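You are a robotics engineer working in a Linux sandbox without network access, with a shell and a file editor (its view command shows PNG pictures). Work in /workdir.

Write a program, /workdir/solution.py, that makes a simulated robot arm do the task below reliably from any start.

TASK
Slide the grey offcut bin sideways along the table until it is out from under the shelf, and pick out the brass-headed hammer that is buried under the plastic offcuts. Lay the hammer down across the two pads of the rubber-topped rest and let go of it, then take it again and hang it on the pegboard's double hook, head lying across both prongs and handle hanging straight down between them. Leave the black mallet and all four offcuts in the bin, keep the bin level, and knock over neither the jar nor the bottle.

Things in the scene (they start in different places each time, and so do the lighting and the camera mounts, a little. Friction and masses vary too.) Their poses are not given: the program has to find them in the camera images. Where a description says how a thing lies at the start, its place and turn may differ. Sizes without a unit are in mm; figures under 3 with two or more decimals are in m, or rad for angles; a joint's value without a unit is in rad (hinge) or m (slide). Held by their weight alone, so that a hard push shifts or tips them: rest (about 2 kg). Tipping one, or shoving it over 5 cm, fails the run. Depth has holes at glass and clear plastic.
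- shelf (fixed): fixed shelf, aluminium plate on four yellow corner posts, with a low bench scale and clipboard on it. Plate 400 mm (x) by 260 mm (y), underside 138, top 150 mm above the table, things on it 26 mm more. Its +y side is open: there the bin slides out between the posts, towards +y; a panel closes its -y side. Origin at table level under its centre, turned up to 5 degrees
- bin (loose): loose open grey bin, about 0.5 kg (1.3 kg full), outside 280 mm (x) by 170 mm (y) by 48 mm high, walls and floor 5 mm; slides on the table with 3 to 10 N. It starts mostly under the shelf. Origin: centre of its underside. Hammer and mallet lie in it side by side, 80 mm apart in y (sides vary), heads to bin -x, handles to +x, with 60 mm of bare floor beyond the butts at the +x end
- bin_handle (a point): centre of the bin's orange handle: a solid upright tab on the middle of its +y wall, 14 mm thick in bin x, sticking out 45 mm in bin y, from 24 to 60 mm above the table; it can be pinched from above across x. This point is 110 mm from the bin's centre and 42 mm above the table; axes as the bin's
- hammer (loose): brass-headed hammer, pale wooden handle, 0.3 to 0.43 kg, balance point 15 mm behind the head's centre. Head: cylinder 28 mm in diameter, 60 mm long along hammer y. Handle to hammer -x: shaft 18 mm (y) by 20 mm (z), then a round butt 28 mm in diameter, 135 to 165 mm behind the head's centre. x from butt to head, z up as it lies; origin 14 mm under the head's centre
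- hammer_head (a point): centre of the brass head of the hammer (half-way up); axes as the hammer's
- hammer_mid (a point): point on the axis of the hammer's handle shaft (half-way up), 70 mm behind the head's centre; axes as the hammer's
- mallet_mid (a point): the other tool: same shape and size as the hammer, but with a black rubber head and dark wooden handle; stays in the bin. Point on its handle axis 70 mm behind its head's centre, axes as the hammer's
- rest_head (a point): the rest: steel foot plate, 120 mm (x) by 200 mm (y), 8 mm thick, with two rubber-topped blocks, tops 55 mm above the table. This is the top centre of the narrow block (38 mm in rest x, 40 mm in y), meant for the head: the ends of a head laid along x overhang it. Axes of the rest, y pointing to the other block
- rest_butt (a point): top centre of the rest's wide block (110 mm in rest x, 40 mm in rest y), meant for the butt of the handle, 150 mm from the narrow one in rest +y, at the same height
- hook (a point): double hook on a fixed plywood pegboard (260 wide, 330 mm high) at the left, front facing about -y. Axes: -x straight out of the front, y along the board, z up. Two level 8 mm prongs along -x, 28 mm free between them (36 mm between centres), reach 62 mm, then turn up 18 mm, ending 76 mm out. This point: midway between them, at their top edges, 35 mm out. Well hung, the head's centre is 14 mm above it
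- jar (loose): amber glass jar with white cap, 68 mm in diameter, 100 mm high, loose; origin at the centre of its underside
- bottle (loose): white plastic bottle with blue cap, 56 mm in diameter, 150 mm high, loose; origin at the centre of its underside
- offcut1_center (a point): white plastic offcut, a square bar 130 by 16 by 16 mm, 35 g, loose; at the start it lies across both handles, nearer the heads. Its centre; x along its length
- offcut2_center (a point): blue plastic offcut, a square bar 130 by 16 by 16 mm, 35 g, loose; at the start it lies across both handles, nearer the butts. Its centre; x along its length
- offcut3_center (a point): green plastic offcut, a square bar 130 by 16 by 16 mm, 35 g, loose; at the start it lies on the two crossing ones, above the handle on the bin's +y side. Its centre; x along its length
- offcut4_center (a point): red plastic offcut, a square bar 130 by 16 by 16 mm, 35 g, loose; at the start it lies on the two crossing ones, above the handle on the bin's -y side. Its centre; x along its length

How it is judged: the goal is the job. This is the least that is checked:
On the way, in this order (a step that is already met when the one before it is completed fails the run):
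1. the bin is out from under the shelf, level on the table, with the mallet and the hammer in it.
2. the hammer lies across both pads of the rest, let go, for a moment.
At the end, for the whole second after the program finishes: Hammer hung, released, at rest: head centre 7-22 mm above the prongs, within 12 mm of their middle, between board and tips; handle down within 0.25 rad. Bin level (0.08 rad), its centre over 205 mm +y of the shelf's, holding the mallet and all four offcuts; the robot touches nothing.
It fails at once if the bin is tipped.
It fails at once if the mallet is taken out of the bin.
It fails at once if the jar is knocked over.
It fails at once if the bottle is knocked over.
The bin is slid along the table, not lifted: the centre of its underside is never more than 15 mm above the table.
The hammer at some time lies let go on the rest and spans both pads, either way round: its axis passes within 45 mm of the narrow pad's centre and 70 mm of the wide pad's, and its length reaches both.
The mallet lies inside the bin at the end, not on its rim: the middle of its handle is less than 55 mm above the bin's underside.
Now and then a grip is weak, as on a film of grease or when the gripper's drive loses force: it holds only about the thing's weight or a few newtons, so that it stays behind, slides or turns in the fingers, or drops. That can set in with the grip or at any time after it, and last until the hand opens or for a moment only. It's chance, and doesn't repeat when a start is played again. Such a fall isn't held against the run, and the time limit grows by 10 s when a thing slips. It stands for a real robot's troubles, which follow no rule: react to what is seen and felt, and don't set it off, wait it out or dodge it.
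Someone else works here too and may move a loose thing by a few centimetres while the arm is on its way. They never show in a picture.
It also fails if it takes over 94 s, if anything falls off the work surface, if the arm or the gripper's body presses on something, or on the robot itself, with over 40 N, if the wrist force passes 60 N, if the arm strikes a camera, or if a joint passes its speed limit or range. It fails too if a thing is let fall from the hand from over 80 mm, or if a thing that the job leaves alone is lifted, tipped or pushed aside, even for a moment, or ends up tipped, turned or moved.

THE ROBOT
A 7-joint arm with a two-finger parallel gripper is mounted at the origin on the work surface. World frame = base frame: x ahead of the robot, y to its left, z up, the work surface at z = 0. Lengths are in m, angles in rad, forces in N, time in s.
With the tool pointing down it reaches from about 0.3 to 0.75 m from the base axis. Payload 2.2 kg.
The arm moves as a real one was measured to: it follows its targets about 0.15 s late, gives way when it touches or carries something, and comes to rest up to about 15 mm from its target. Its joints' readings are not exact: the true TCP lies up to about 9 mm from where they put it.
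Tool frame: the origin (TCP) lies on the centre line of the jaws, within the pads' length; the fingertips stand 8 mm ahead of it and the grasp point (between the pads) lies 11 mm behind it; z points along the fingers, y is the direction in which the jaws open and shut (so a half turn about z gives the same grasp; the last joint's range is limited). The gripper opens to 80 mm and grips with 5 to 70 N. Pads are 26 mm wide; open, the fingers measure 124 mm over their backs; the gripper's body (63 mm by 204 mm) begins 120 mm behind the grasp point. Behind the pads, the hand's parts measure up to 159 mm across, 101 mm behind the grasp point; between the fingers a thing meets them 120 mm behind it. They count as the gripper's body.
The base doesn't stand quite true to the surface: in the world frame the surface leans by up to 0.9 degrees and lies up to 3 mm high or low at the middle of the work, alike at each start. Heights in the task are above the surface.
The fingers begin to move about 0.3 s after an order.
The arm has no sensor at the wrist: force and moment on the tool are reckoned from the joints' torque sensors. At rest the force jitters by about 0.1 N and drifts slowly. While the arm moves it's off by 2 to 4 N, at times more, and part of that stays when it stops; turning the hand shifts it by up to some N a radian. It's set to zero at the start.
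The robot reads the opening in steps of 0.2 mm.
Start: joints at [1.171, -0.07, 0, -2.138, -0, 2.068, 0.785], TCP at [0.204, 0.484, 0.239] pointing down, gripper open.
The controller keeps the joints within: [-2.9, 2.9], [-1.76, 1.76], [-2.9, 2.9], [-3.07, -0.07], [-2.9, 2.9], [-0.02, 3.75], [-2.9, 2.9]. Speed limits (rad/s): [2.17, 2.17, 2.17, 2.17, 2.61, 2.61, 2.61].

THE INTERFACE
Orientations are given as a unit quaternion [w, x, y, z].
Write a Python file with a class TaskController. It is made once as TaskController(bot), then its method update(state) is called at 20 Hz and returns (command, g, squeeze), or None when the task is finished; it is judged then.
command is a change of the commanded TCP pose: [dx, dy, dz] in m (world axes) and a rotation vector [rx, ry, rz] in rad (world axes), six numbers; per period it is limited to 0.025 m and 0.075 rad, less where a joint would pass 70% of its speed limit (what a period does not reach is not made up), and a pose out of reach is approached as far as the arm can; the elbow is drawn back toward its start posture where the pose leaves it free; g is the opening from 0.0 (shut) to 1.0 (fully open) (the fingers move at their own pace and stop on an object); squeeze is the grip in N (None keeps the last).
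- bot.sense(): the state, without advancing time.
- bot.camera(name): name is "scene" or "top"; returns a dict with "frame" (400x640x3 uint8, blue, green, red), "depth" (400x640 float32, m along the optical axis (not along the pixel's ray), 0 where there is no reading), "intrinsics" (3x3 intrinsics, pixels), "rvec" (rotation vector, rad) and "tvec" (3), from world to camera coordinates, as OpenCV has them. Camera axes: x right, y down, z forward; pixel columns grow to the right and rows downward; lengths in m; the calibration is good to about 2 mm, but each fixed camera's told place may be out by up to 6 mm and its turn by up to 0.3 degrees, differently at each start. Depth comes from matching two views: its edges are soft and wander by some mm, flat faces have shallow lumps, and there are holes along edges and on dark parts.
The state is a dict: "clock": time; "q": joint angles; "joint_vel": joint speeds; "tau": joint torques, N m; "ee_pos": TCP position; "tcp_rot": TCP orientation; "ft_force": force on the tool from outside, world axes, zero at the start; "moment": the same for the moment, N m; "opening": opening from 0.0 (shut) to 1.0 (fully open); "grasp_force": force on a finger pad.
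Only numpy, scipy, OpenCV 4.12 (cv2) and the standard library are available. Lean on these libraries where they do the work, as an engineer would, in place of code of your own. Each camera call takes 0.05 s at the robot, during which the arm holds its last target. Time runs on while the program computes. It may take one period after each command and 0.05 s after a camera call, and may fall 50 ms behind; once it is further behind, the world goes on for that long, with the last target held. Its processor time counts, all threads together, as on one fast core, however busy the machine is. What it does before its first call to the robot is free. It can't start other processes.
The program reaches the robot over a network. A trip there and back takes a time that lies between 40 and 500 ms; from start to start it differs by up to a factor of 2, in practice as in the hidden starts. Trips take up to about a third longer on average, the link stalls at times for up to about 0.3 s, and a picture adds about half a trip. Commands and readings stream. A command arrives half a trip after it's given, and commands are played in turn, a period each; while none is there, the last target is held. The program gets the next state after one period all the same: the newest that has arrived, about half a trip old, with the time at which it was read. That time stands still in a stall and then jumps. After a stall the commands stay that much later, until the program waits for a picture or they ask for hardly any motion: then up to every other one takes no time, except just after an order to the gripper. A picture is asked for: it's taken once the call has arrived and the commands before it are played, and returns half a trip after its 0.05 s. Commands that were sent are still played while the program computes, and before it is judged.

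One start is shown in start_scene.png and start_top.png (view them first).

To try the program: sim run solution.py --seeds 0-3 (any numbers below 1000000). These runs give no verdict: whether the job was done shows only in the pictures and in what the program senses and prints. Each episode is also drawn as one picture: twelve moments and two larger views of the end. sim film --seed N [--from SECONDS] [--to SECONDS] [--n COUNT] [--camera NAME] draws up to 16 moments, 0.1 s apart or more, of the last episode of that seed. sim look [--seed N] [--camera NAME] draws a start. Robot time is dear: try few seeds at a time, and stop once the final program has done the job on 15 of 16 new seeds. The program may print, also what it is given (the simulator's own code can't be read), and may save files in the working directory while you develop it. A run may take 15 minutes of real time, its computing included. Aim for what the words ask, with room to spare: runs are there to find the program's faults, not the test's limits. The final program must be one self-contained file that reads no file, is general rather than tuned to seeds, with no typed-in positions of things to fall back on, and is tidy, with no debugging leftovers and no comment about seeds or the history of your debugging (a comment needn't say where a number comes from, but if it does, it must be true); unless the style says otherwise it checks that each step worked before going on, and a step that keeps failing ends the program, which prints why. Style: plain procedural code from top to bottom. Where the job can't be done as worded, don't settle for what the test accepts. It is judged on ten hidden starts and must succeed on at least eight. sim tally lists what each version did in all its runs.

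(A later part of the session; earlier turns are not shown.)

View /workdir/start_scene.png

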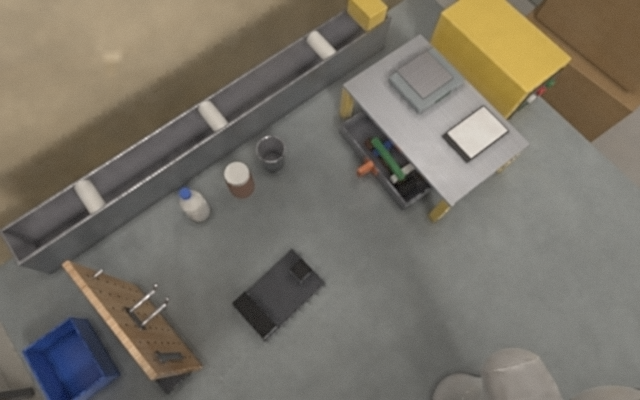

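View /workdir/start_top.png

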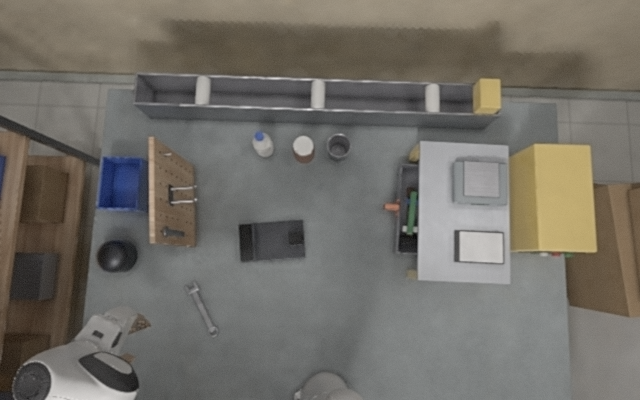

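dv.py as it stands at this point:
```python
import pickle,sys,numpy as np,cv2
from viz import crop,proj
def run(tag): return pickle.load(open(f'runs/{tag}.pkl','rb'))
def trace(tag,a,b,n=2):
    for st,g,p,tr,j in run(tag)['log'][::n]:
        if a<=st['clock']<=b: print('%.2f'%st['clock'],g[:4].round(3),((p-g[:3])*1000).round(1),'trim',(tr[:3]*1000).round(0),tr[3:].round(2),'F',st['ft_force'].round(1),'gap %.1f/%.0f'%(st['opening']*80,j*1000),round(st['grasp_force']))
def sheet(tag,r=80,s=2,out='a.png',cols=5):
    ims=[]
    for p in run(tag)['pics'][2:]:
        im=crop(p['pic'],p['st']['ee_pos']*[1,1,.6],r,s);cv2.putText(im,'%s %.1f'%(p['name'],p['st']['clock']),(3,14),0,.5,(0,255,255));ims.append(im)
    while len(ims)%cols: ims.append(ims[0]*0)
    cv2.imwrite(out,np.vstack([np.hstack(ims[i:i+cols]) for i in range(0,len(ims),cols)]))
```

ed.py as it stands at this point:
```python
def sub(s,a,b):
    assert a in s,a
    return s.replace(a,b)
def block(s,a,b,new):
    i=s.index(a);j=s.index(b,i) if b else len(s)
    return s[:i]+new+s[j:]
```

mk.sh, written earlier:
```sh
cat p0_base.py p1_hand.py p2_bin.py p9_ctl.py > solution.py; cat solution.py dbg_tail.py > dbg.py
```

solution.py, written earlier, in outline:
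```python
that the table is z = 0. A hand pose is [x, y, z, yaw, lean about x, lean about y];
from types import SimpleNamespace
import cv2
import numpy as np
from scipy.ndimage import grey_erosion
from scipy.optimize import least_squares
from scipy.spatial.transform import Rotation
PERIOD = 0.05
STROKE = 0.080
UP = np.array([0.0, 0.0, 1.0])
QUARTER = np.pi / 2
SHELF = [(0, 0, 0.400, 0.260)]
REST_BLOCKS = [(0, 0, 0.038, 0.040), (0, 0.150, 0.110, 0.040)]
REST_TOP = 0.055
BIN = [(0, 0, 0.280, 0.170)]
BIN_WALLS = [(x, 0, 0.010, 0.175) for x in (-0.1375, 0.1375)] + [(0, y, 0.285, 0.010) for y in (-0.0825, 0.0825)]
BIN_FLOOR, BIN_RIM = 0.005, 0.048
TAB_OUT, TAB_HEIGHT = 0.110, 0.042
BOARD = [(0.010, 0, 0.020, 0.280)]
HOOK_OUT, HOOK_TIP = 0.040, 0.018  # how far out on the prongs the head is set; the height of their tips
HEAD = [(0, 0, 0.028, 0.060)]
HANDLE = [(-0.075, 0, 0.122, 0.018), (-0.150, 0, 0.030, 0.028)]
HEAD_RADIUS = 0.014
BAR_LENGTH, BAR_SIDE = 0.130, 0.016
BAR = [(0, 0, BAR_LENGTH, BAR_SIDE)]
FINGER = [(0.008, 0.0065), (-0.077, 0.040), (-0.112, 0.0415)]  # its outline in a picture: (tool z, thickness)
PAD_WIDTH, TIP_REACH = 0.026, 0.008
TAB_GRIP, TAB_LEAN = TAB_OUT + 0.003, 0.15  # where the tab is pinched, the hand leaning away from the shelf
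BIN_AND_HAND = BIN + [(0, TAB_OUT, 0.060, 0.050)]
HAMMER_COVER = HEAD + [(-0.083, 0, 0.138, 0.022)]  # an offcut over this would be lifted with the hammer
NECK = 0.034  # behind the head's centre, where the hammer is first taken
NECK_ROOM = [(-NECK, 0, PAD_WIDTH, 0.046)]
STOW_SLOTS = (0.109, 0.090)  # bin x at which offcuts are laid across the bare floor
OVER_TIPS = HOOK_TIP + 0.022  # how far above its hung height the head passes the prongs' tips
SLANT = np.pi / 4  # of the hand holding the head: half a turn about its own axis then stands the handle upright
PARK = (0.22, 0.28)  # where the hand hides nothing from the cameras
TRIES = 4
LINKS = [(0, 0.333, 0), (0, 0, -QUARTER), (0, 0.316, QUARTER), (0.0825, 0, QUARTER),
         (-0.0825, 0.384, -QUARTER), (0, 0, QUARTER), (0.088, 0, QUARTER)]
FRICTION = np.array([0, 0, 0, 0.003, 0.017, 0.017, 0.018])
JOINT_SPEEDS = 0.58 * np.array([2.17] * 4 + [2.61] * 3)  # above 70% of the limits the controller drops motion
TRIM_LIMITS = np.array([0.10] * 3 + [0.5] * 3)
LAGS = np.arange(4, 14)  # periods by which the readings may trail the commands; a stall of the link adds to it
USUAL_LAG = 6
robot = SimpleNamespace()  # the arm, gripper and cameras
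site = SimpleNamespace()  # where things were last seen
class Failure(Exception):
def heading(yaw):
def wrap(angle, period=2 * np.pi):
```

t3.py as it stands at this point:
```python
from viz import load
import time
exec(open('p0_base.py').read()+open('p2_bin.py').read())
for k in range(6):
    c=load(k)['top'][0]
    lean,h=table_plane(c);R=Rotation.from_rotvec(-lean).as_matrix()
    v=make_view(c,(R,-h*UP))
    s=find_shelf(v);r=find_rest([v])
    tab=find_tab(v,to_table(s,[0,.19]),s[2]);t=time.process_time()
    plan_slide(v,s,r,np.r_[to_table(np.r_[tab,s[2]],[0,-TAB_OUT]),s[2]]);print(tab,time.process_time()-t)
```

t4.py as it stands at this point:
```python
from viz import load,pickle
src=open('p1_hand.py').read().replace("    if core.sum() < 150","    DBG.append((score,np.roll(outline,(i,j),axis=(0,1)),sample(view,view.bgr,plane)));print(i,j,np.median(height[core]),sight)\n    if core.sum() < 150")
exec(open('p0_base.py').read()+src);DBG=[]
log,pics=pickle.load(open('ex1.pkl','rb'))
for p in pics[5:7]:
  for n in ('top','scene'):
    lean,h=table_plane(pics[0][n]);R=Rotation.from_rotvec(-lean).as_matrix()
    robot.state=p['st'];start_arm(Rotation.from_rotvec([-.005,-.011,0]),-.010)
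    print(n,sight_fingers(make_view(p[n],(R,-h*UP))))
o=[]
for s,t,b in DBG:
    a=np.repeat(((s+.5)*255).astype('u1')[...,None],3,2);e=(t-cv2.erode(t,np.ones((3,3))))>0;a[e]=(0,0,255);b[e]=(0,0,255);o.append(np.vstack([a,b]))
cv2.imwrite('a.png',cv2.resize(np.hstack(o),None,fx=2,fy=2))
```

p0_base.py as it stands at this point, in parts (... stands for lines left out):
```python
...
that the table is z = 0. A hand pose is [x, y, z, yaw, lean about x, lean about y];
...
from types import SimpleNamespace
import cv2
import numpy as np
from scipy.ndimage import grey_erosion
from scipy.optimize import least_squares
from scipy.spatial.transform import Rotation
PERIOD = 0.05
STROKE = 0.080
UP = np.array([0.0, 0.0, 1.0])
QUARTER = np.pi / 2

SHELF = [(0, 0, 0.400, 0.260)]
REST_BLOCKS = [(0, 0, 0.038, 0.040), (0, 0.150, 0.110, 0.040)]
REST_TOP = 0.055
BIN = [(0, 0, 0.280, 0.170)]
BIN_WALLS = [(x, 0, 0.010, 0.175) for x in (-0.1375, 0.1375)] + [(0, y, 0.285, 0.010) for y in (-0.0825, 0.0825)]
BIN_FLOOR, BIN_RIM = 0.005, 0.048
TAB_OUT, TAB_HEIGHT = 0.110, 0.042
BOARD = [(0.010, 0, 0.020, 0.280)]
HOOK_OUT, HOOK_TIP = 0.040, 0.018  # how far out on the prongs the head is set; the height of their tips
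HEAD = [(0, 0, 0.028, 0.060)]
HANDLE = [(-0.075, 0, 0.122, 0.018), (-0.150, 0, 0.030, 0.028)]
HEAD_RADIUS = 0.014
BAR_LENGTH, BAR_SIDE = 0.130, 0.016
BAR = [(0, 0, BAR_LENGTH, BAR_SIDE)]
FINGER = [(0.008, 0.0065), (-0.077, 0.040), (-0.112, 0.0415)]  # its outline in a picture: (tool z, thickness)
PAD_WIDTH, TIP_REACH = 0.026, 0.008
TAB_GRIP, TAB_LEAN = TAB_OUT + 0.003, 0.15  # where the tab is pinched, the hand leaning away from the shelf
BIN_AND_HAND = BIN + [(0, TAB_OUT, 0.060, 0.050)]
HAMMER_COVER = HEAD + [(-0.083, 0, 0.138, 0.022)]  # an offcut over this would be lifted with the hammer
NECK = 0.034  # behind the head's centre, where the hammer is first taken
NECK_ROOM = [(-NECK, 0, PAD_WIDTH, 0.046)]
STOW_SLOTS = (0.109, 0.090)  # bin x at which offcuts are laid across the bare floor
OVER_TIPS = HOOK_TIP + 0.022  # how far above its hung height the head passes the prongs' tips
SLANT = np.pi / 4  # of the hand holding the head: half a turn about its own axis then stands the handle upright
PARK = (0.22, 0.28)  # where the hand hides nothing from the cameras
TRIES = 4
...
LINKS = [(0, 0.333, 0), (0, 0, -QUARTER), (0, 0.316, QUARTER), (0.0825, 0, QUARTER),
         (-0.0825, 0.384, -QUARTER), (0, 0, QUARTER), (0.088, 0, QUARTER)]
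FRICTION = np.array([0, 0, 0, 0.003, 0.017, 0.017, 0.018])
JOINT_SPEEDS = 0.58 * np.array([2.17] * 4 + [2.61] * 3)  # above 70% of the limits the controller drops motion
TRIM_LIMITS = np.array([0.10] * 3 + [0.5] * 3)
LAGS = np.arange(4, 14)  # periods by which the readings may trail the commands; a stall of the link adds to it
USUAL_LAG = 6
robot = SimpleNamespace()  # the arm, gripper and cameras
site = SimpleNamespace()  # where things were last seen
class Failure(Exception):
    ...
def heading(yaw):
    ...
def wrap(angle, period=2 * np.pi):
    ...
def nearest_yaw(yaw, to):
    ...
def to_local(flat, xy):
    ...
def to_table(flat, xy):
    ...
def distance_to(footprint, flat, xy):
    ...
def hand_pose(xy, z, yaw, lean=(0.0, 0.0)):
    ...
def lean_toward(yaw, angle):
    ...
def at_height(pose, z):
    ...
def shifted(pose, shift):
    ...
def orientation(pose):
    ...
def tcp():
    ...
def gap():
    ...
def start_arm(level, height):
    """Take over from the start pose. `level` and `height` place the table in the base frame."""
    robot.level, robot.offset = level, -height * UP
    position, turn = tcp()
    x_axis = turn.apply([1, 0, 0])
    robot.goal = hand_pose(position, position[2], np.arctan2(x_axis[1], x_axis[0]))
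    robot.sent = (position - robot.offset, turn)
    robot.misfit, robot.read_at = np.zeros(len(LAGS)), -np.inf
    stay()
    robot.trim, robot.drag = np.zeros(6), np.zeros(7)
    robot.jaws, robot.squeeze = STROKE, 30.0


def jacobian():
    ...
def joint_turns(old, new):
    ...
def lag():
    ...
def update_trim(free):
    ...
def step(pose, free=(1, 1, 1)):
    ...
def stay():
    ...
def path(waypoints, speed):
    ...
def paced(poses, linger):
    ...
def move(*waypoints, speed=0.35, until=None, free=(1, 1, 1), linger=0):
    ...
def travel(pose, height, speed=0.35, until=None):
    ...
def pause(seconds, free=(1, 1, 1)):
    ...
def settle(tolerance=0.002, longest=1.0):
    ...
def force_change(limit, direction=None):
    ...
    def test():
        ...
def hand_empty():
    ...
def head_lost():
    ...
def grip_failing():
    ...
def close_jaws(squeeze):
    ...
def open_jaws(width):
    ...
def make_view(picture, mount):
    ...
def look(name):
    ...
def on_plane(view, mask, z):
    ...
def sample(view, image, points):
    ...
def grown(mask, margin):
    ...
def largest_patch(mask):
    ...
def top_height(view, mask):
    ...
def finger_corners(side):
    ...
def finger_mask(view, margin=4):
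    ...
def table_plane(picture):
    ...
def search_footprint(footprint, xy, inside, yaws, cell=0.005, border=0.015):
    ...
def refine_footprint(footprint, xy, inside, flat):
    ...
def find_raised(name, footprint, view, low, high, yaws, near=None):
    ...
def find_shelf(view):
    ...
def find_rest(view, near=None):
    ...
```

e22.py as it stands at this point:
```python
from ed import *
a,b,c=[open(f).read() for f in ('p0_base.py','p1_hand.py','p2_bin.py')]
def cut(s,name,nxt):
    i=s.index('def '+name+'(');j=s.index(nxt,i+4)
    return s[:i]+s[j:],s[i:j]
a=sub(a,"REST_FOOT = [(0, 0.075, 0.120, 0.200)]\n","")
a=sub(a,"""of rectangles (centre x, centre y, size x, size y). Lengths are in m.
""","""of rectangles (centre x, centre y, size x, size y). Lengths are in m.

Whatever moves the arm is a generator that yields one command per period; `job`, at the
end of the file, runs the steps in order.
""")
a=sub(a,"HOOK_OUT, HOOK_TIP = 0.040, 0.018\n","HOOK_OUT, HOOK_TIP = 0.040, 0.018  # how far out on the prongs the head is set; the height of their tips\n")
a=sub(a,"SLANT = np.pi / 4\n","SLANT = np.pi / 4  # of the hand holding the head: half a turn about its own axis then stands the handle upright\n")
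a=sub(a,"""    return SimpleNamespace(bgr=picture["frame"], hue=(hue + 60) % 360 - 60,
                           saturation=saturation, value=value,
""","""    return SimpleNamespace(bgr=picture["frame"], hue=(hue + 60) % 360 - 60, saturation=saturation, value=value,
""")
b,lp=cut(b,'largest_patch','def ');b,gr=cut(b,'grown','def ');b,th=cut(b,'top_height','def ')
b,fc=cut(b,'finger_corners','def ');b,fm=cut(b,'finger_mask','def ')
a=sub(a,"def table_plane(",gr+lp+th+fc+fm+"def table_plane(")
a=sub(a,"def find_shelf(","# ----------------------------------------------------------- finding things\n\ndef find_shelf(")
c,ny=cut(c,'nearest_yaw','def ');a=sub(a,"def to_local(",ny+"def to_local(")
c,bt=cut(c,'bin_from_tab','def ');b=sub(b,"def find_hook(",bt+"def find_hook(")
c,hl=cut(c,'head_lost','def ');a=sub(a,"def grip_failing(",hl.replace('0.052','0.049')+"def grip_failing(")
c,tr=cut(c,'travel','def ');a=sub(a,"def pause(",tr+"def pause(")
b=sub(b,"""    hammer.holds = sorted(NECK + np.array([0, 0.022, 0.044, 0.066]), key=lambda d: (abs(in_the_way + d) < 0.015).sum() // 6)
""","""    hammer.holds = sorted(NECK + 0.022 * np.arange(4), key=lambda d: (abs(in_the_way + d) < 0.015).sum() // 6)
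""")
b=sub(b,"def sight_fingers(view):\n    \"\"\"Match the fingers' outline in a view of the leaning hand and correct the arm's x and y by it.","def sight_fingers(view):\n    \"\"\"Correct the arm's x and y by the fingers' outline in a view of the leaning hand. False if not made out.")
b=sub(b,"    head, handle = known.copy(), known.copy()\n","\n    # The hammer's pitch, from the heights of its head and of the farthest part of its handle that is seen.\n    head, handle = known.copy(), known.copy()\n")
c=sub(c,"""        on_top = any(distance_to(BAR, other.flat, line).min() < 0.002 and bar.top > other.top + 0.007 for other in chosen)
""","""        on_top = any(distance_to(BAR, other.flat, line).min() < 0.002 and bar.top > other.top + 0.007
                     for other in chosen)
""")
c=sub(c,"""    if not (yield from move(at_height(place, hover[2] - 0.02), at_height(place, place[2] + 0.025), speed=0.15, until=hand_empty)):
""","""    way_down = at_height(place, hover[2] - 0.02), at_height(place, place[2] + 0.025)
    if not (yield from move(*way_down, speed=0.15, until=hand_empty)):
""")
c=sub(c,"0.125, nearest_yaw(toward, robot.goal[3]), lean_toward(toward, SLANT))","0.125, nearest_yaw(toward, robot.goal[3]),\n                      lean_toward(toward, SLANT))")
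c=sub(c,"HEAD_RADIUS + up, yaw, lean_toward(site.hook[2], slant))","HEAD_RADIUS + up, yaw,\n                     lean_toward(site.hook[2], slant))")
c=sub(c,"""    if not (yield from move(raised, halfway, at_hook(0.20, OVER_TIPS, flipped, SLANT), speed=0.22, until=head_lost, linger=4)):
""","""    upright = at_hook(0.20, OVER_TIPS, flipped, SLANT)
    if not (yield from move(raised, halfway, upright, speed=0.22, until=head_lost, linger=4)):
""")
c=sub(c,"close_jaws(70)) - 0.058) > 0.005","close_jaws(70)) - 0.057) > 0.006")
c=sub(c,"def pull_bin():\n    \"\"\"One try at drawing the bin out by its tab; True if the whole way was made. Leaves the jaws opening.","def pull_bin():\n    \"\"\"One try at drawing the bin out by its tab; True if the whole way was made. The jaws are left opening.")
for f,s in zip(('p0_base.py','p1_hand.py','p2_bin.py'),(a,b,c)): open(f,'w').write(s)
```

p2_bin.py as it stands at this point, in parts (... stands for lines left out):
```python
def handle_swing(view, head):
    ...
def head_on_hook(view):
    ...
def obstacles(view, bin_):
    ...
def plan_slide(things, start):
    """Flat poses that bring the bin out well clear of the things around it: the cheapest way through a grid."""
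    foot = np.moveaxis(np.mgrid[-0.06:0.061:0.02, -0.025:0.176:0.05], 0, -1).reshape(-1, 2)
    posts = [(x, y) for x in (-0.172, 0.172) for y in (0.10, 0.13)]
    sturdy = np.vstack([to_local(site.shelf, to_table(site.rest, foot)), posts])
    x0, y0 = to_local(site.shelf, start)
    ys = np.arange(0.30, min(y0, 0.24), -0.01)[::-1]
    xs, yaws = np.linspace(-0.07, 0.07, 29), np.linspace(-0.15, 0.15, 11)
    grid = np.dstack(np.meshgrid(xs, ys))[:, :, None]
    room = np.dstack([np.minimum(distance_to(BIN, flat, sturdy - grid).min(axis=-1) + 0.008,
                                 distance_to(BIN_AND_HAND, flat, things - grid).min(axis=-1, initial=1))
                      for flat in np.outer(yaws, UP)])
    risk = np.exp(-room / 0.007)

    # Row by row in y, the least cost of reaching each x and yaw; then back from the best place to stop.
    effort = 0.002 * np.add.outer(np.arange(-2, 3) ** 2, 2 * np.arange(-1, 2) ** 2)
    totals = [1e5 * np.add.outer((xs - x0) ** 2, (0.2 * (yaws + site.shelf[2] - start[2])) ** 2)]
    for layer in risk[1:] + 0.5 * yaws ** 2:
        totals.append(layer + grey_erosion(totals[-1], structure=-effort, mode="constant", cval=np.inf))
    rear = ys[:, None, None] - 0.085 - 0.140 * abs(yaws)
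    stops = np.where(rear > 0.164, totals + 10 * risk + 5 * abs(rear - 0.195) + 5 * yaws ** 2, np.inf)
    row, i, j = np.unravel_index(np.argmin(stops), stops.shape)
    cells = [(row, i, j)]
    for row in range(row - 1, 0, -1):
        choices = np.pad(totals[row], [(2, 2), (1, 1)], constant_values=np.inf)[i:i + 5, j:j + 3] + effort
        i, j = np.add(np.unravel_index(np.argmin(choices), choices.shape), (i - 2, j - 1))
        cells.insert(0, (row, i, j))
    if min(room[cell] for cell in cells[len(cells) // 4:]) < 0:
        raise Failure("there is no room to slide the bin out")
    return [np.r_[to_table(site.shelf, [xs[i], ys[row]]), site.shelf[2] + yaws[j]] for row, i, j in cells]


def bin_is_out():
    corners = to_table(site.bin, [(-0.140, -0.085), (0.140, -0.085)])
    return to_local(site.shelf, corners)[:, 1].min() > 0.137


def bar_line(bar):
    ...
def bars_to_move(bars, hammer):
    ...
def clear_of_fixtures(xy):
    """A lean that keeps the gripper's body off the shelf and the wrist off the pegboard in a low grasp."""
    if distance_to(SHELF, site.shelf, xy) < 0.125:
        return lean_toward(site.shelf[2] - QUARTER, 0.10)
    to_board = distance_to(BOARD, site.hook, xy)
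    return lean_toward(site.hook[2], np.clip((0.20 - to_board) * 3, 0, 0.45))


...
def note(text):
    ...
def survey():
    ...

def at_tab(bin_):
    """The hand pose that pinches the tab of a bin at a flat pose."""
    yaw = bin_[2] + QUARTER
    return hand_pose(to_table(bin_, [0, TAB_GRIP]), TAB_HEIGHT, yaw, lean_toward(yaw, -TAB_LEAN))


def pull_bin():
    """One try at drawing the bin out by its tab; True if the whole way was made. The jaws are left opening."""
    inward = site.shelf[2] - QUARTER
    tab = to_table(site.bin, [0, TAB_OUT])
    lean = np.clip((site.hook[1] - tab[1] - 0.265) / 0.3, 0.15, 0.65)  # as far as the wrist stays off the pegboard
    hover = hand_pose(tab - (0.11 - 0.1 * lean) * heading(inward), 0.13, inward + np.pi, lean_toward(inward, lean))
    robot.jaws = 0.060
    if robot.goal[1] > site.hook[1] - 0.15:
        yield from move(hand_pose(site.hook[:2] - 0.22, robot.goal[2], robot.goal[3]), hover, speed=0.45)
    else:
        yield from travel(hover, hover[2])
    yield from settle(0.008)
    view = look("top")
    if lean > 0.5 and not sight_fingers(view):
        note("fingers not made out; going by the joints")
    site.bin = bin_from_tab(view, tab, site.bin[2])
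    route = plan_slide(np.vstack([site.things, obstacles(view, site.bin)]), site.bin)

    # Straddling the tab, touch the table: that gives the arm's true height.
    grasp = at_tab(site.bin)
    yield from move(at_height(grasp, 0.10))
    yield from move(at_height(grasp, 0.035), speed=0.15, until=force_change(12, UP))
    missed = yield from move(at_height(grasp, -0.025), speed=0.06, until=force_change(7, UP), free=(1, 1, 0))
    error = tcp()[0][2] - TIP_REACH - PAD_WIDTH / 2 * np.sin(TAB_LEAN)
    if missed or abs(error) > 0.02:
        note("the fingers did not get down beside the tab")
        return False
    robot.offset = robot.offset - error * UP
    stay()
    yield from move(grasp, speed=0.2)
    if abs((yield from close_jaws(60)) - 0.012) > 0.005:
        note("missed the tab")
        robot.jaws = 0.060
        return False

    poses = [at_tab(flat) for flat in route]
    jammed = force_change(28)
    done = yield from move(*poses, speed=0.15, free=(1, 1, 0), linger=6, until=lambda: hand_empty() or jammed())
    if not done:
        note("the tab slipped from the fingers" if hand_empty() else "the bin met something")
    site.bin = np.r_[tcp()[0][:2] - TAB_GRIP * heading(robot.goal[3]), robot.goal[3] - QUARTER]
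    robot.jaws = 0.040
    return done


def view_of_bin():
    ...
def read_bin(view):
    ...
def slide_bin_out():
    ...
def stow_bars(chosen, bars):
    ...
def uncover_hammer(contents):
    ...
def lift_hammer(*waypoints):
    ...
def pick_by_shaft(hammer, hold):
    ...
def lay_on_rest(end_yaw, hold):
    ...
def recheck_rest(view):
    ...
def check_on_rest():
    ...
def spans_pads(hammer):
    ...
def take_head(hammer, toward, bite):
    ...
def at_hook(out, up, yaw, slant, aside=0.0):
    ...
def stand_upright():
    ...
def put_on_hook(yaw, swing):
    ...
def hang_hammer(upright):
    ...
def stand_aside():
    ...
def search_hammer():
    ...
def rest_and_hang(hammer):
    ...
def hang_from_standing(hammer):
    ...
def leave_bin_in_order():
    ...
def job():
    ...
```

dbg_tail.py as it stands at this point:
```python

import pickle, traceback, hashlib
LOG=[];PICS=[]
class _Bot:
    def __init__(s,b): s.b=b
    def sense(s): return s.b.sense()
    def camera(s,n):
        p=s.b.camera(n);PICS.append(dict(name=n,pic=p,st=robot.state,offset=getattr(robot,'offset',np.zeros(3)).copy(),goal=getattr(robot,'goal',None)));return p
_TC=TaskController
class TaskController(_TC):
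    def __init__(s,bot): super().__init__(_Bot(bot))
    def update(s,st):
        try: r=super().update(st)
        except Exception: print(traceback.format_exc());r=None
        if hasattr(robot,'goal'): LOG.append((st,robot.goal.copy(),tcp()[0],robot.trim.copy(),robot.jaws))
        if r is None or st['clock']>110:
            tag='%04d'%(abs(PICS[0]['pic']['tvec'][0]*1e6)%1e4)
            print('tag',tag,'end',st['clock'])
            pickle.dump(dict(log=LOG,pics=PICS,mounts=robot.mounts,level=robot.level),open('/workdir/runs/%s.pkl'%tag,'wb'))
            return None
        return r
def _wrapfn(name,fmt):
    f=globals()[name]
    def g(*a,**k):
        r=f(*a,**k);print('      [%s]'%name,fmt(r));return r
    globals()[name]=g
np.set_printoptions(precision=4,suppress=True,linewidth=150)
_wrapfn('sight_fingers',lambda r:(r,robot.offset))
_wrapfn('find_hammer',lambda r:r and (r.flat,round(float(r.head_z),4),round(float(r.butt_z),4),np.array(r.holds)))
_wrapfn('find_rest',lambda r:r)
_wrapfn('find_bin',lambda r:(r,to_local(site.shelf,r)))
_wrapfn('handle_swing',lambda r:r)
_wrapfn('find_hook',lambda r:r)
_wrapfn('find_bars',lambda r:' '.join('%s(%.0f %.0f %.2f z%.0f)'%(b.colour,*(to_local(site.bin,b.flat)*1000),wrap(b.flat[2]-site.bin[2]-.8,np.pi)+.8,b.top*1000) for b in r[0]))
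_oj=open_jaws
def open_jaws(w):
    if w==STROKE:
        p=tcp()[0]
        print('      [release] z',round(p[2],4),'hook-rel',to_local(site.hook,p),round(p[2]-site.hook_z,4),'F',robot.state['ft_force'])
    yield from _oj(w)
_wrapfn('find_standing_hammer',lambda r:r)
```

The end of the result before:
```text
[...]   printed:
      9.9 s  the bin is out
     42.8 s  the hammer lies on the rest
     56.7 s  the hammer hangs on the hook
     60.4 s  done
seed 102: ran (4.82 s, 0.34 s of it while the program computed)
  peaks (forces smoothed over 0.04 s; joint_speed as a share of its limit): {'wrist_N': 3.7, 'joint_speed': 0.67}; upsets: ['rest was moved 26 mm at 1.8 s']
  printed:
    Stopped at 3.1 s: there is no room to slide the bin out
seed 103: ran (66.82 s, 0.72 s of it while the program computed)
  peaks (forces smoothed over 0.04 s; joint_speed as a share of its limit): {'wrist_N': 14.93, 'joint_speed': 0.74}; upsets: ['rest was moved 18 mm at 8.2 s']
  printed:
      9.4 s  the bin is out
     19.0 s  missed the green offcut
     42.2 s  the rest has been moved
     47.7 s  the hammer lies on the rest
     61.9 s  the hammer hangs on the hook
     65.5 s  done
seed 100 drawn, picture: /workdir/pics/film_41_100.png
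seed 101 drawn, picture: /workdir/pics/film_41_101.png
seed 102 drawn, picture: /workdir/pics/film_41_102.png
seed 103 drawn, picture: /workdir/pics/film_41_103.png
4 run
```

```bash
cd /workdir && sim run dbg.py --seeds 102 | tail -12
```

View /workdir/pics/film_41_102.png

```text
seed 102: ran (4.75 s, 0.28 s of it while the program computed)
  peaks (forces smoothed over 0.04 s; joint_speed as a share of its limit): {'wrist_N': 3.7, 'joint_speed': 0.67}; upsets: ['rest was moved 26 mm at 1.8 s']
  printed:
          [find_rest] [0.5226 0.0617 0.0878]
          [find_rest] [0.5141 0.06   0.064 ]
          [find_hook] (array([0.5119, 0.3789, 1.6456]), np.float64(0.2205))
          [sight_fingers] (True, array([-0.0002,  0.0067,  0.0021]))
    Stopped at 3.1 s: there is no room to slide the bin out
    tag 5725 end 3.1
seed 102 drawn, picture: /workdir/pics/film_42_102.png
1 run
```

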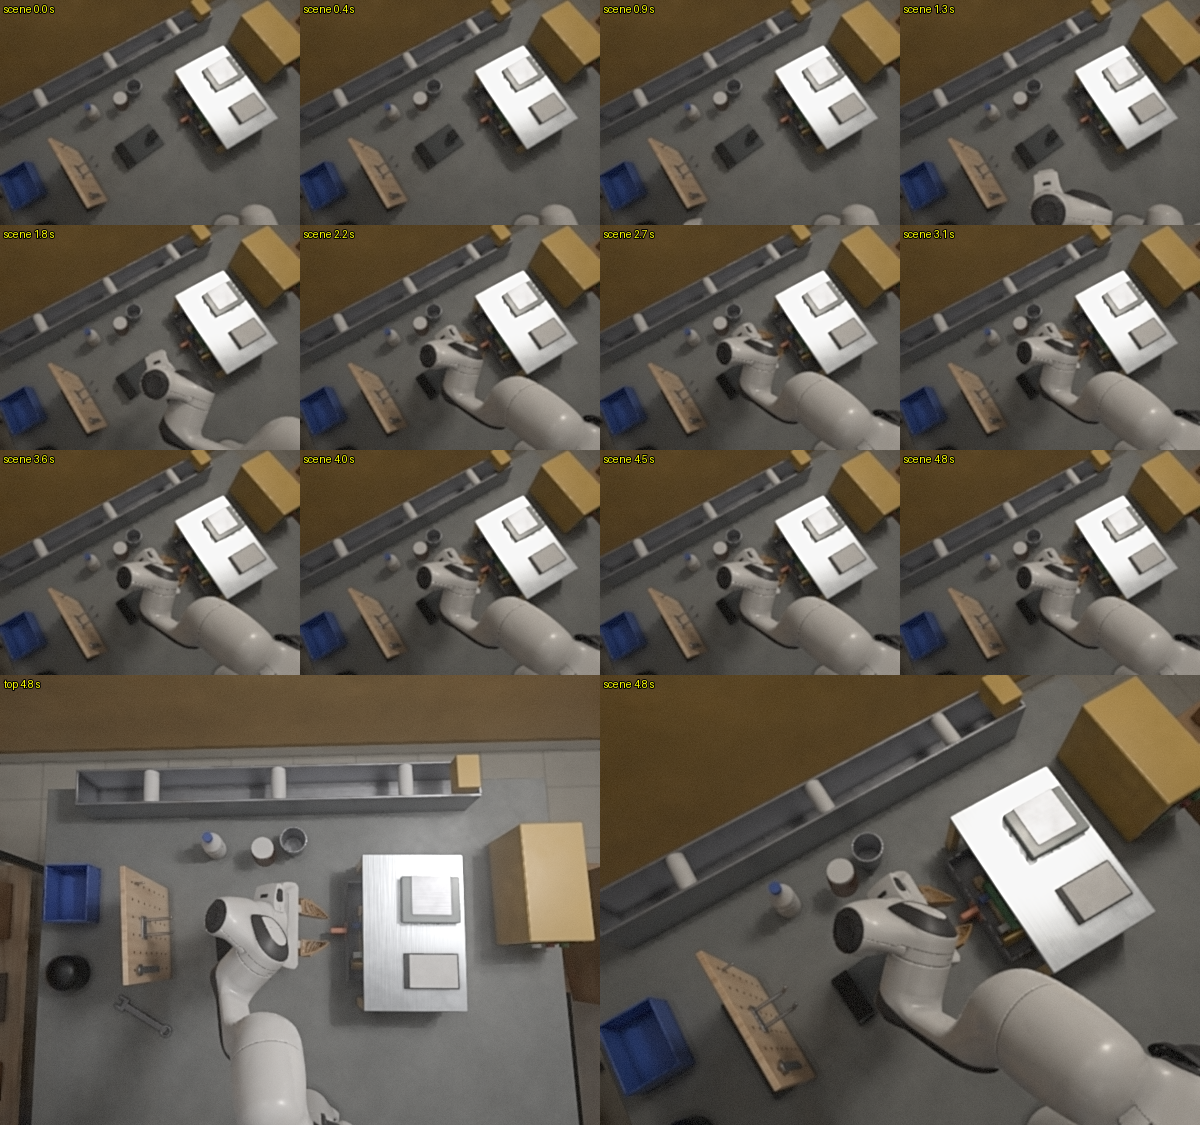

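```bash
cd /workdir && cat > t21.py <<'E'
from dv import *
import solution as S
ims=[]
for tag in sys.argv[1:]:
    r=run(tag);P=r['pics']
    class B:
        i=0
        def camera(s,n): s.i+=1;return P[s.i-1]['pic']
    S.robot.bot=B();S.robot.state=P[0]['st'];S.survey()
    S.robot.state=P[2]['st'];v=S.make_view(P[2]['pic'],S.robot.mounts['top']);S.sight_fingers(v)
    b=S.bin_from_tab(v,S.to_table(S.site.bin,[0,.11]),S.site.bin[2])
    t2=S.obstacles(v,b)
    im=np.full((560,560,3),255,np.uint8);px=lambda p:(int(500-p[1]*1000+20),int(280-p[0]*1000))
    for p in S.site.things: cv2.circle(im,px(p),3,(255,0,0),-1)
    for p in t2: cv2.circle(im,px(p),1,(0,0,255),-1)
    def box(fp,fl,col):
        for cx,cy,sx,sy in fp:
            c=S.to_local(S.site.shelf,S.to_table(fl,np.array([[-1,-1],[1,-1],[1,1],[-1,1]])*[sx/2,sy/2]+[cx,cy]))
            cv2.polylines(im,[np.array([px(p) for p in c])],True,col)
    box(S.BIN_AND_HAND,b,(0,0,0));box(S.SHELF,S.site.shelf,(0,160,0));box([(0,.075,.12,.2)],S.site.rest,(0,160,160))
    try: box(S.BIN_AND_HAND,S.plan_slide(np.vstack([S.site.things,t2]),b)[-1],(200,0,200))
    except S.Failure as e: print(tag,e)
    ims.append(im)
while len(ims)%3: ims.append(ims[0]*0)
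cv2.imwrite('a.png',np.vstack([np.hstack(ims[i:i+3]) for i in range(0,len(ims),3)]))
E
python t21.py 5725 3136 1644 1355 3287 8880
```

View /workdir/a.png

```text
5725 there is no room to slide the bin out
```

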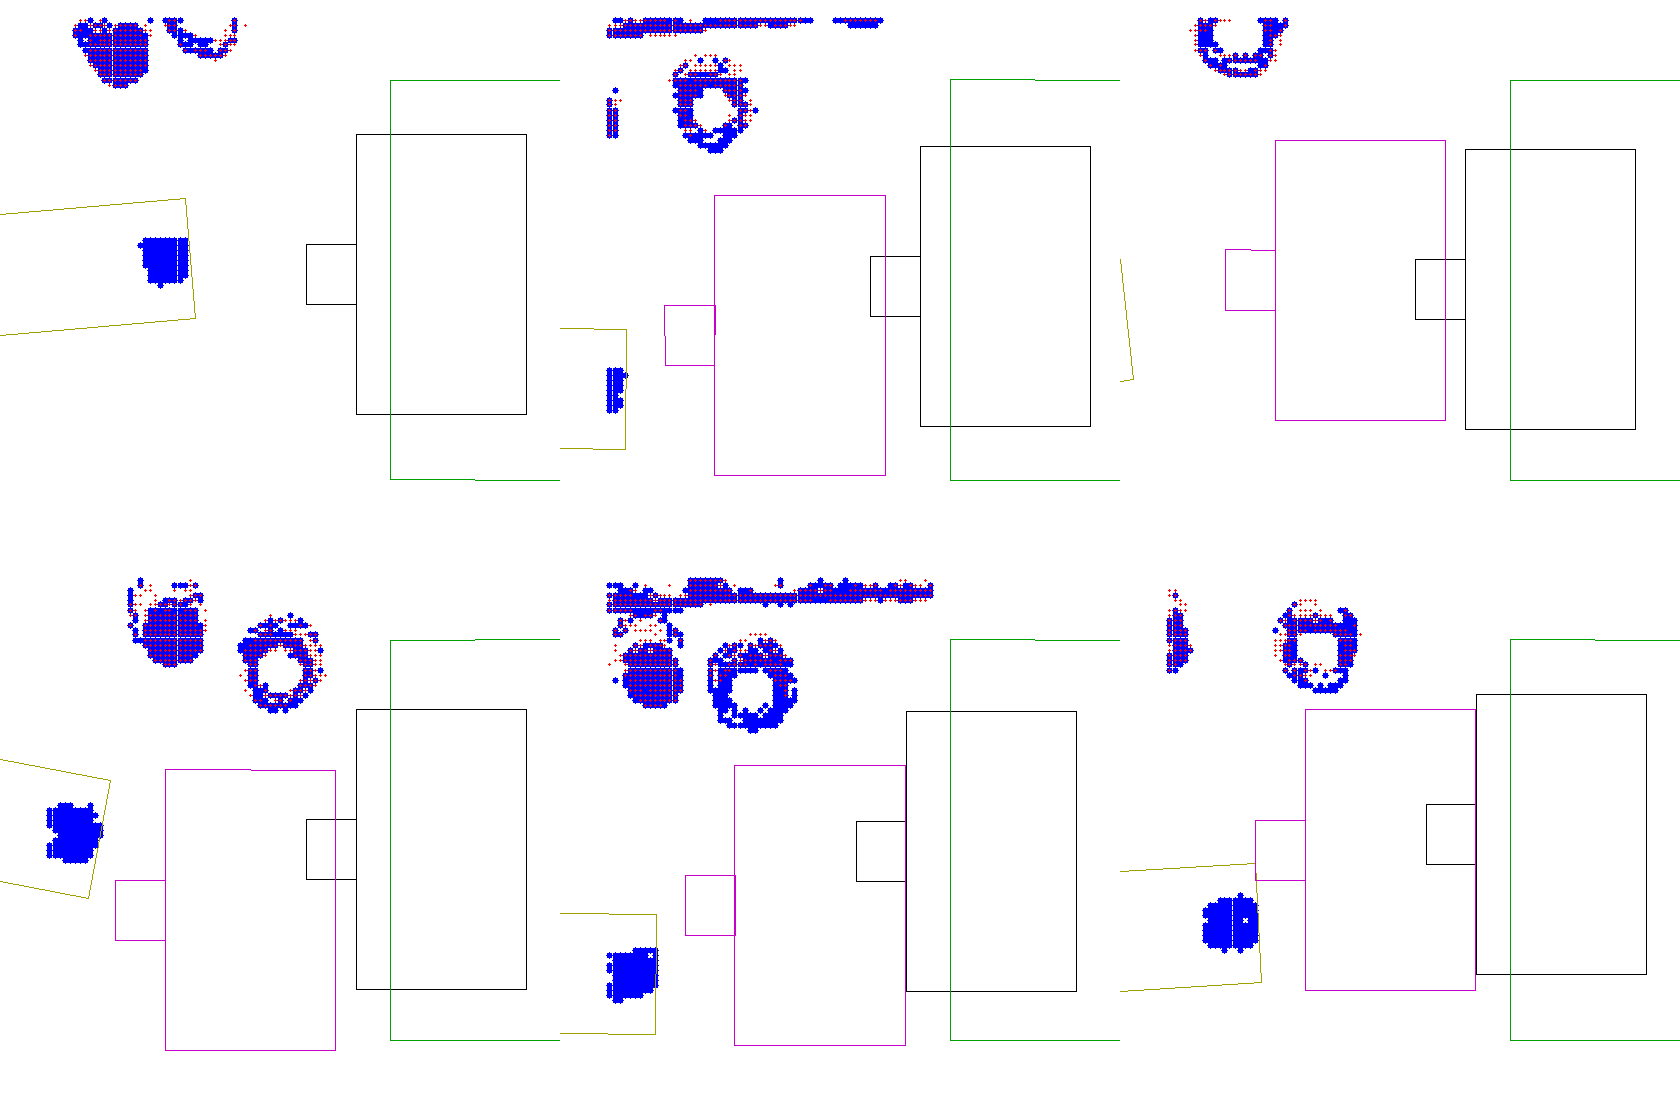

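```bash
cd /workdir && cat > e23.py <<'E'
from ed import *
a,b,c=[open(f).read() for f in ('p0_base.py','p1_hand.py','p2_bin.py')]
a=sub(a,"REST_TOP = 0.055\n","REST_FOOT = [(0, 0.075, 0.120, 0.200)]\nREST_TOP = 0.055\n")
c=sub(c,"min(y0, 0.24)","min(y0, 0.215)")
c=block(c,"    rear = ys[:, None, None]","    row, i, j = np.unravel",'''    out = ys[:, None, None] - 0.215 - 0.140 * abs(yaws)  # from the shelf's edge to the bin's nearest corner
    cramped = risk + np.exp((0.010 - out) / 0.007)
    stops = np.where(out > 0.010, totals + 10 * cramped + 5 * abs(out - 0.065) + 5 * yaws ** 2, np.inf)
''')
c=block(c,"    if min(room[cell]","def bin_is_out",'''
    route = [np.r_[to_table(site.shelf, [xs[i], ys[row]]), site.shelf[2] + yaws[j]] for row, i, j in cells]
    light = to_table(site.shelf, things)
    light = light[distance_to(REST_FOOT, site.rest, light) > 0.03]
    if any((distance_to(BIN, flat, light) < 0).any() for flat in route):
        raise Failure("the bin cannot come out without pushing something aside")
    return route


''')
c=sub(c,"[:, 1].min() > 0.137","[:, 1].min() > 0.134")
c=sub(c,"""    if distance_to(SHELF, site.shelf, xy) < 0.125:
        return lean_toward(site.shelf[2] - QUARTER, 0.10)
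""","""    to_shelf = distance_to(SHELF, site.shelf, xy)
    if to_shelf < 0.125:
        return lean_toward(site.shelf[2] - QUARTER, np.interp(to_shelf, [0.050, 0.085], [0.22, 0.10]))
""")
c=block(c,"    # Straddling the tab, touch","    if abs((yield from close_jaws(60))",'''    grasp = at_tab(site.bin)
    yield from move(at_height(grasp, 0.10))
    yield from move(grasp, speed=0.15, until=force_change(12, UP))
    if not (robot.height_known or (yield from touch_table(grasp))):
        note("the fingers did not get down beside the tab")
        return False
''')
c=sub(c,"def pull_bin():",'''def touch_table(grasp):
    """Straddling the tab, touch the table and come back: that gives the arm's true height. False if it fails."""
    missed = yield from move(at_height(grasp, -0.025), speed=0.06, until=force_change(7, UP), free=(1, 1, 0))
    error = tcp()[0][2] - TIP_REACH - PAD_WIDTH / 2 * np.sin(TAB_LEAN)
    if missed or abs(error) > 0.02:
        return False
    robot.offset, robot.height_known = robot.offset - error * UP, True
    stay()
    return (yield from move(grasp, speed=0.2))


def pull_bin():''')
a=sub(a,"    robot.level, robot.offset = level, -height * UP\n","    robot.level, robot.offset, robot.height_known = level, -height * UP, False\n")
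for f,s in zip(('p0_base.py','p1_hand.py','p2_bin.py'),(a,b,c)): open(f,'w').write(s)
E
python e23.py && sh mk.sh && mkdir -p starts && cat > cap2.py <<'E'
import pickle
class TaskController:
    def __init__(s,bot): s.bot=bot
    def update(s,st):
        P=[dict(name=n,pic=s.bot.camera(n),st=st) for n in ('top','scene')]
        tag='s%04d'%(abs(P[0]['pic']['tvec'][0]*1e6)%1e4);print('tag',tag)
        pickle.dump(dict(pics=P),open('/workdir/runs/%s.pkl'%tag,'wb'))
E
sim run cap2.py --seeds 200-229 | grep -o "tag s[0-9]*" | cut -d' ' -f2 | xargs > starts/tags; cat > t22.py <<'E'
from dv import *
import solution as S,time
for n,tag in enumerate(sys.argv[1:]):
    r=run(tag);P=r['pics']
    class B:
        i=0
        def camera(s,n): s.i+=1;return P[s.i-1]['pic']
    S.robot.bot=B();S.robot.state=P[0]['st']
    try:
        S.survey();th=S.site.things;route=np.array(S.plan_slide(th,S.site.bin))
    except S.Failure as e: print(n,tag,'FAIL',e);continue
    path=np.c_[S.to_local(S.site.shelf,route),route[:,2]-S.site.shelf[2]];o=S.to_local(S.site.shelf,S.site.bin)
    posts=np.array([(x, y) for x in (-0.172, 0.172) for y in (0.10, 0.13)])
    foot=S.to_local(S.site.shelf,S.to_table(S.site.rest,np.moveaxis(np.mgrid[-0.06:0.061:0.01, -0.025:0.176:0.02], 0, -1).reshape(-1, 2)))
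    cup=th[S.distance_to(S.REST_FOOT,S.site.rest,S.to_table(S.site.shelf,th))>.01]
    f=lambda pts,path,fp=S.BIN:round(1000*min(S.distance_to(fp,c,pts).min(initial=.999) for c in path))
    print(n,tag,(o*1000).round(),'end',(path[-1]*1000).round(),'posts',f(posts,path),'foot',f(foot,path),'hand',f(th,path,S.BIN_AND_HAND[1:]),'cup',f(cup,path),f(cup,path[-1:]),'| shelf',S.site.shelf.round(2),'rest',S.site.rest.round(2),'hook',S.site.hook.round(2),round(S.site.hook_z,3),'cam',(S.robot.mounts['scene'][1]*1000).round())
E
python t22.py $(cat starts/tags) 5725 1355 3287 8880 8702
```

```text
0 s9308 [-0. 82.] end [-10. 240.   0.] posts 26 foot 57 hand 18 cup 18 18 | shelf [ 0.6  -0.34 -0.04] rest [ 0.56  0.07 -0.02] hook [0.49 0.43 1.61] 0.226 cam [-5. -1.  4.]
1 s5188 [ 6. 79.] end [ 50. 250.   0.] posts 11 foot 29 hand 17 cup 30 30 | shelf [ 0.53 -0.33  0.02] rest [0.5  0.06 0.07] hook [0.43 0.42 1.56] 0.224 cam [2. 6. 6.]
2 s2882 [-11.  81.] end [ 45. 280.   0.] posts 27 foot 61 hand 35 cup 40 40 | shelf [ 0.49 -0.33  0.03] rest [0.44 0.12 0.05] hook [0.55 0.39 1.45] 0.228 cam [1. 1. 9.]
3 s9949 [-11.  89.] end [-30. 270.   0.] posts 27 foot 81 hand 32 cup 32 32 | shelf [ 0.6  -0.39 -0.05] rest [ 0.53  0.07 -0.06] hook [0.48 0.42 1.71] 0.228 cam [-8. 11.  5.]
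4 s1977 [-16.  78.] end [ 45. 280.   0.] posts 27 foot 60 hand 36 cup 35 35 | shelf [ 0.5  -0.35 -0.04] rest [0.48 0.1  0.03] hook [0.48 0.45 1.47] 0.228 cam [ 0.  1. 10.]
5 s9676 [-1. 72.] end [-40. 250.   0.] posts 14 foot 24 hand 23 cup 37 43 | shelf [ 0.53 -0.28 -0.07] rest [0.59 0.1  0.  ] hook [0.51 0.35 1.7 ] 0.226 cam [ 7.  5. -4.]
6 s7030 [ 8. 71.] end [-70. 290.  90.] posts 13 foot 49 hand 68 cup 21 31 | shelf [ 0.61 -0.36 -0.04] rest [ 0.43  0.09 -0.05] hook [0.49 0.38 1.48] 0.222 cam [ 1.  3. 14.]
7 s1446 [14. 78.] end [ 25. 260.   0.] posts 27 foot 67 hand 25 cup 30 30 | shelf [ 0.54 -0.28  0.01] rest [0.5  0.16 0.04] hook [0.48 0.39 1.44] 0.22 cam [-3.  7.  2.]
8 s4634 [11. 86.] end [ 40. 240.   0.] posts 2 foot 11 hand 7 cup 9 10 | shelf [ 0.53 -0.31  0.  ] rest [ 0.51  0.06 -0.1 ] hook [0.53 0.37 1.65] 0.228 cam [-4. -0. 11.]
9 s1326 [-19.  84.] end [-10. 260.   0.] posts 22 foot 82 hand 40 cup 43 43 | shelf [ 0.55 -0.35 -0.09] rest [0.56 0.11 0.07] hook [0.46 0.43 1.65] 0.226 cam [ 5. -9.  1.]
10 s4934 [-20.  83.] end [  0. 280.   0.] posts 22 foot 95 hand 50 cup 85 85 | shelf [ 0.5  -0.35  0.02] rest [0.51 0.14 0.08] hook [0.58 0.43 1.43] 0.22 cam [  2. -13.  -1.]
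11 s1368 [-9. 90.] end [  0. 280.   0.] posts 27 foot 145 hand 192 cup 105 105 | shelf [ 0.51 -0.36  0.02] rest [ 0.5   0.18 -0.03] hook [0.51 0.43 1.5 ] 0.222 cam [1. 5. 9.]
12 s4447 [-16.  76.] end [ -0. 280.   0.] posts 27 foot 104 hand 50 cup 55 55 | shelf [ 0.55 -0.37  0.04] rest [ 0.56  0.13 -0.04] hook [0.49 0.36 1.53] 0.222 cam [6. 2. 4.]
13 s9083 [-0. 87.] end [-70. 270. 150.] posts 5 foot 17 hand 16 cup 55 112 | shelf [ 0.56 -0.3  -0.01] rest [ 0.55  0.11 -0.02] hook [0.57 0.42 1.44] 0.22 cam [-9. 10. 18.]
14 s3548 [ 6. 86.] end [ 60. 280.   0.] posts 2 foot 110 hand 102 cup 5 39 | shelf [ 0.54 -0.39  0.07] rest [0.5  0.11 0.01] hook [0.45 0.38 1.56] 0.222 cam [-7. -1. 11.]
15 s3320 [-2. 75.] end [-20. 280.   0.] posts 32 foot 106 hand 141 cup 58 59 | shelf [ 0.59 -0.36  0.04] rest [ 0.52  0.14 -0.08] hook [0.46 0.39 1.58] 0.228 cam [-4. -2.  7.]
16 s7736 [ 9. 90.] end [ 50. 280.   0.] posts 27 foot 76 hand 40 cup 41 41 | shelf [ 0.54 -0.38  0.03] rest [0.51 0.09 0.09] hook [0.5  0.4  1.55] 0.224 cam [0. 7. 9.]
17 s8967 [-10.  88.] end [-65. 280.   0.] posts 23 foot 51 hand 39 cup 124 142 | shelf [ 0.51 -0.38  0.03] rest [0.53 0.06 0.03] hook [0.5  0.39 1.72] 0.224 cam [-2.  0.  9.]
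18 s0578 [-10.  75.] end [ -0. 260.   0.] posts 27 foot 77 hand 30 cup 50 50 | shelf [ 0.55 -0.32  0.03] rest [0.51 0.13 0.12] hook [0.54 0.43 1.55] 0.228 cam [ 0. -8.  6.]
19 s8025 [-10.  88.] end [-25. 280.   0.] posts 27 foot 86 hand 47 cup 72 73 | shelf [ 0.56 -0.39  0.07] rest [0.58 0.09 0.04] hook [0.46 0.45 1.5 ] 0.226 cam [ 4.  2. 11.]
20 s0874 [-8. 87.] end [  0. 270.   0.] posts 27 foot 91 hand 40 cup 60 60 | shelf [ 0.54 -0.3   0.08] rest [0.5  0.17 0.07] hook [0.52 0.38 1.46] 0.216 cam [-5.  4.  2.]
21 s1805 [-7. 88.] end [ -0. 280.   0.] posts 32 foot 154 hand 210 cup 114 114 | shelf [ 0.49 -0.4   0.02] rest [ 0.5   0.15 -0.05] hook [0.49 0.44 1.7 ] 0.228 cam [-7.  8.  2.]
22 s6712 [15. 74.] end [-20. 260.   0.] posts 27 foot 78 hand 38 cup 38 38 | shelf [ 0.58 -0.3   0.06] rest [ 0.47  0.15 -0.11] hook [0.45 0.44 1.43] 0.23 cam [-9. -2.  8.]
23 s4216 [ 4. 75.] end [-50. 260.   0.] posts 19 foot 82 hand 40 cup 32 38 | shelf [ 0.61 -0.32 -0.04] rest [0.56 0.14 0.08] hook [0.5  0.43 1.43] 0.224 cam [ 1. 12. 11.]
24 s1815 [ 7. 85.] end [  0. 280.   0.] posts 32 foot 122 hand 149 cup 94 94 | shelf [ 0.51 -0.37 -0.06] rest [0.46 0.15 0.05] hook [0.53 0.38 1.71] 0.222 cam [1. 5. 6.]
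25 s7145 [ 1. 90.] end [-40. 280.   0.] posts 20 foot 65 hand 65 cup 29 55 | shelf [ 0.56 -0.36 -0.05] rest [0.43 0.1  0.01] hook [0.52 0.44 1.46] 0.226 cam [-3.  5.  9.]
26 s1784 [10. 74.] end [-25. 250.   0.] posts 21 foot 56 hand 18 cup 22 22 | shelf [ 0.6  -0.32  0.06] rest [ 0.49  0.1  -0.02] hook [0.55 0.45 1.57] 0.222 cam [ 7. -2.  3.]
27 s9874 [ 8. 77.] end [-25. 260.   0.] posts 22 foot 24 hand 41 cup 30 35 | shelf [ 0.58 -0.32 -0.02] rest [0.47 0.08 0.1 ] hook [0.52 0.45 1.46] 0.224 cam [-1.  5. 13.]
28 s7909 [ 4. 78.] end [ -55.  270. -120.] posts 6 foot 10 hand 13 cup 12 12 | shelf [ 0.57 -0.33 -0.04] rest [ 0.48  0.08 -0.03] hook [0.5  0.38 1.7 ] 0.222 cam [-2.  2.  8.]
29 s5898 [ 4. 79.] end [  0. 250.   0.] posts 32 foot 82 hand 40 cup 25 25 | shelf [ 0.62 -0.29 -0.03] rest [0.51 0.16 0.12] hook [0.58 0.42 1.43] 0.228 cam [-13.   7.  15.]
30 5725 [ 6. 79.] end [-45. 240.   0.] posts 2 foot -1 hand 9 cup 107 121 | shelf [ 0.5  -0.29 -0.02] rest [0.52 0.06 0.06] hook [0.51 0.38 1.65] 0.22 cam [9. 2. 6.]
31 1355 [-9. 81.] end [-70. 270.   0.] posts 11 foot 55 hand 35 cup 19 60 | shelf [ 0.57 -0.27  0.07] rest [ 0.55  0.18 -0.12] hook [0.47 0.45 1.61] 0.226 cam [-5. 11. 14.]
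32 3287 [-12.  88.] end [-65. 260.   0.] posts 6 foot 79 hand 34 cup 20 35 | shelf [ 0.6  -0.32 -0.04] rest [ 0.48  0.14 -0.04] hook [0.49 0.4  1.51] 0.228 cam [ 3. -3. 10.]
33 8880 [ 6. 78.] end [-10. 270. -30.] posts 19 foot 19 hand 19 cup 18 18 | shelf [ 0.53 -0.3  -0.08] rest [ 0.48  0.11 -0.02] hook [0.54 0.37 1.63] 0.228 cam [-2. -0.  5.]
34 8702 [10. 89.] end [-70. 280.  30.] posts 13 foot 40 hand 36 cup 26 56 | shelf [ 0.49 -0.35 -0.08] rest [ 0.54  0.08 -0.  ] hook [0.6  0.43 1.59] 0.228 cam [8. 4. 8.]
```

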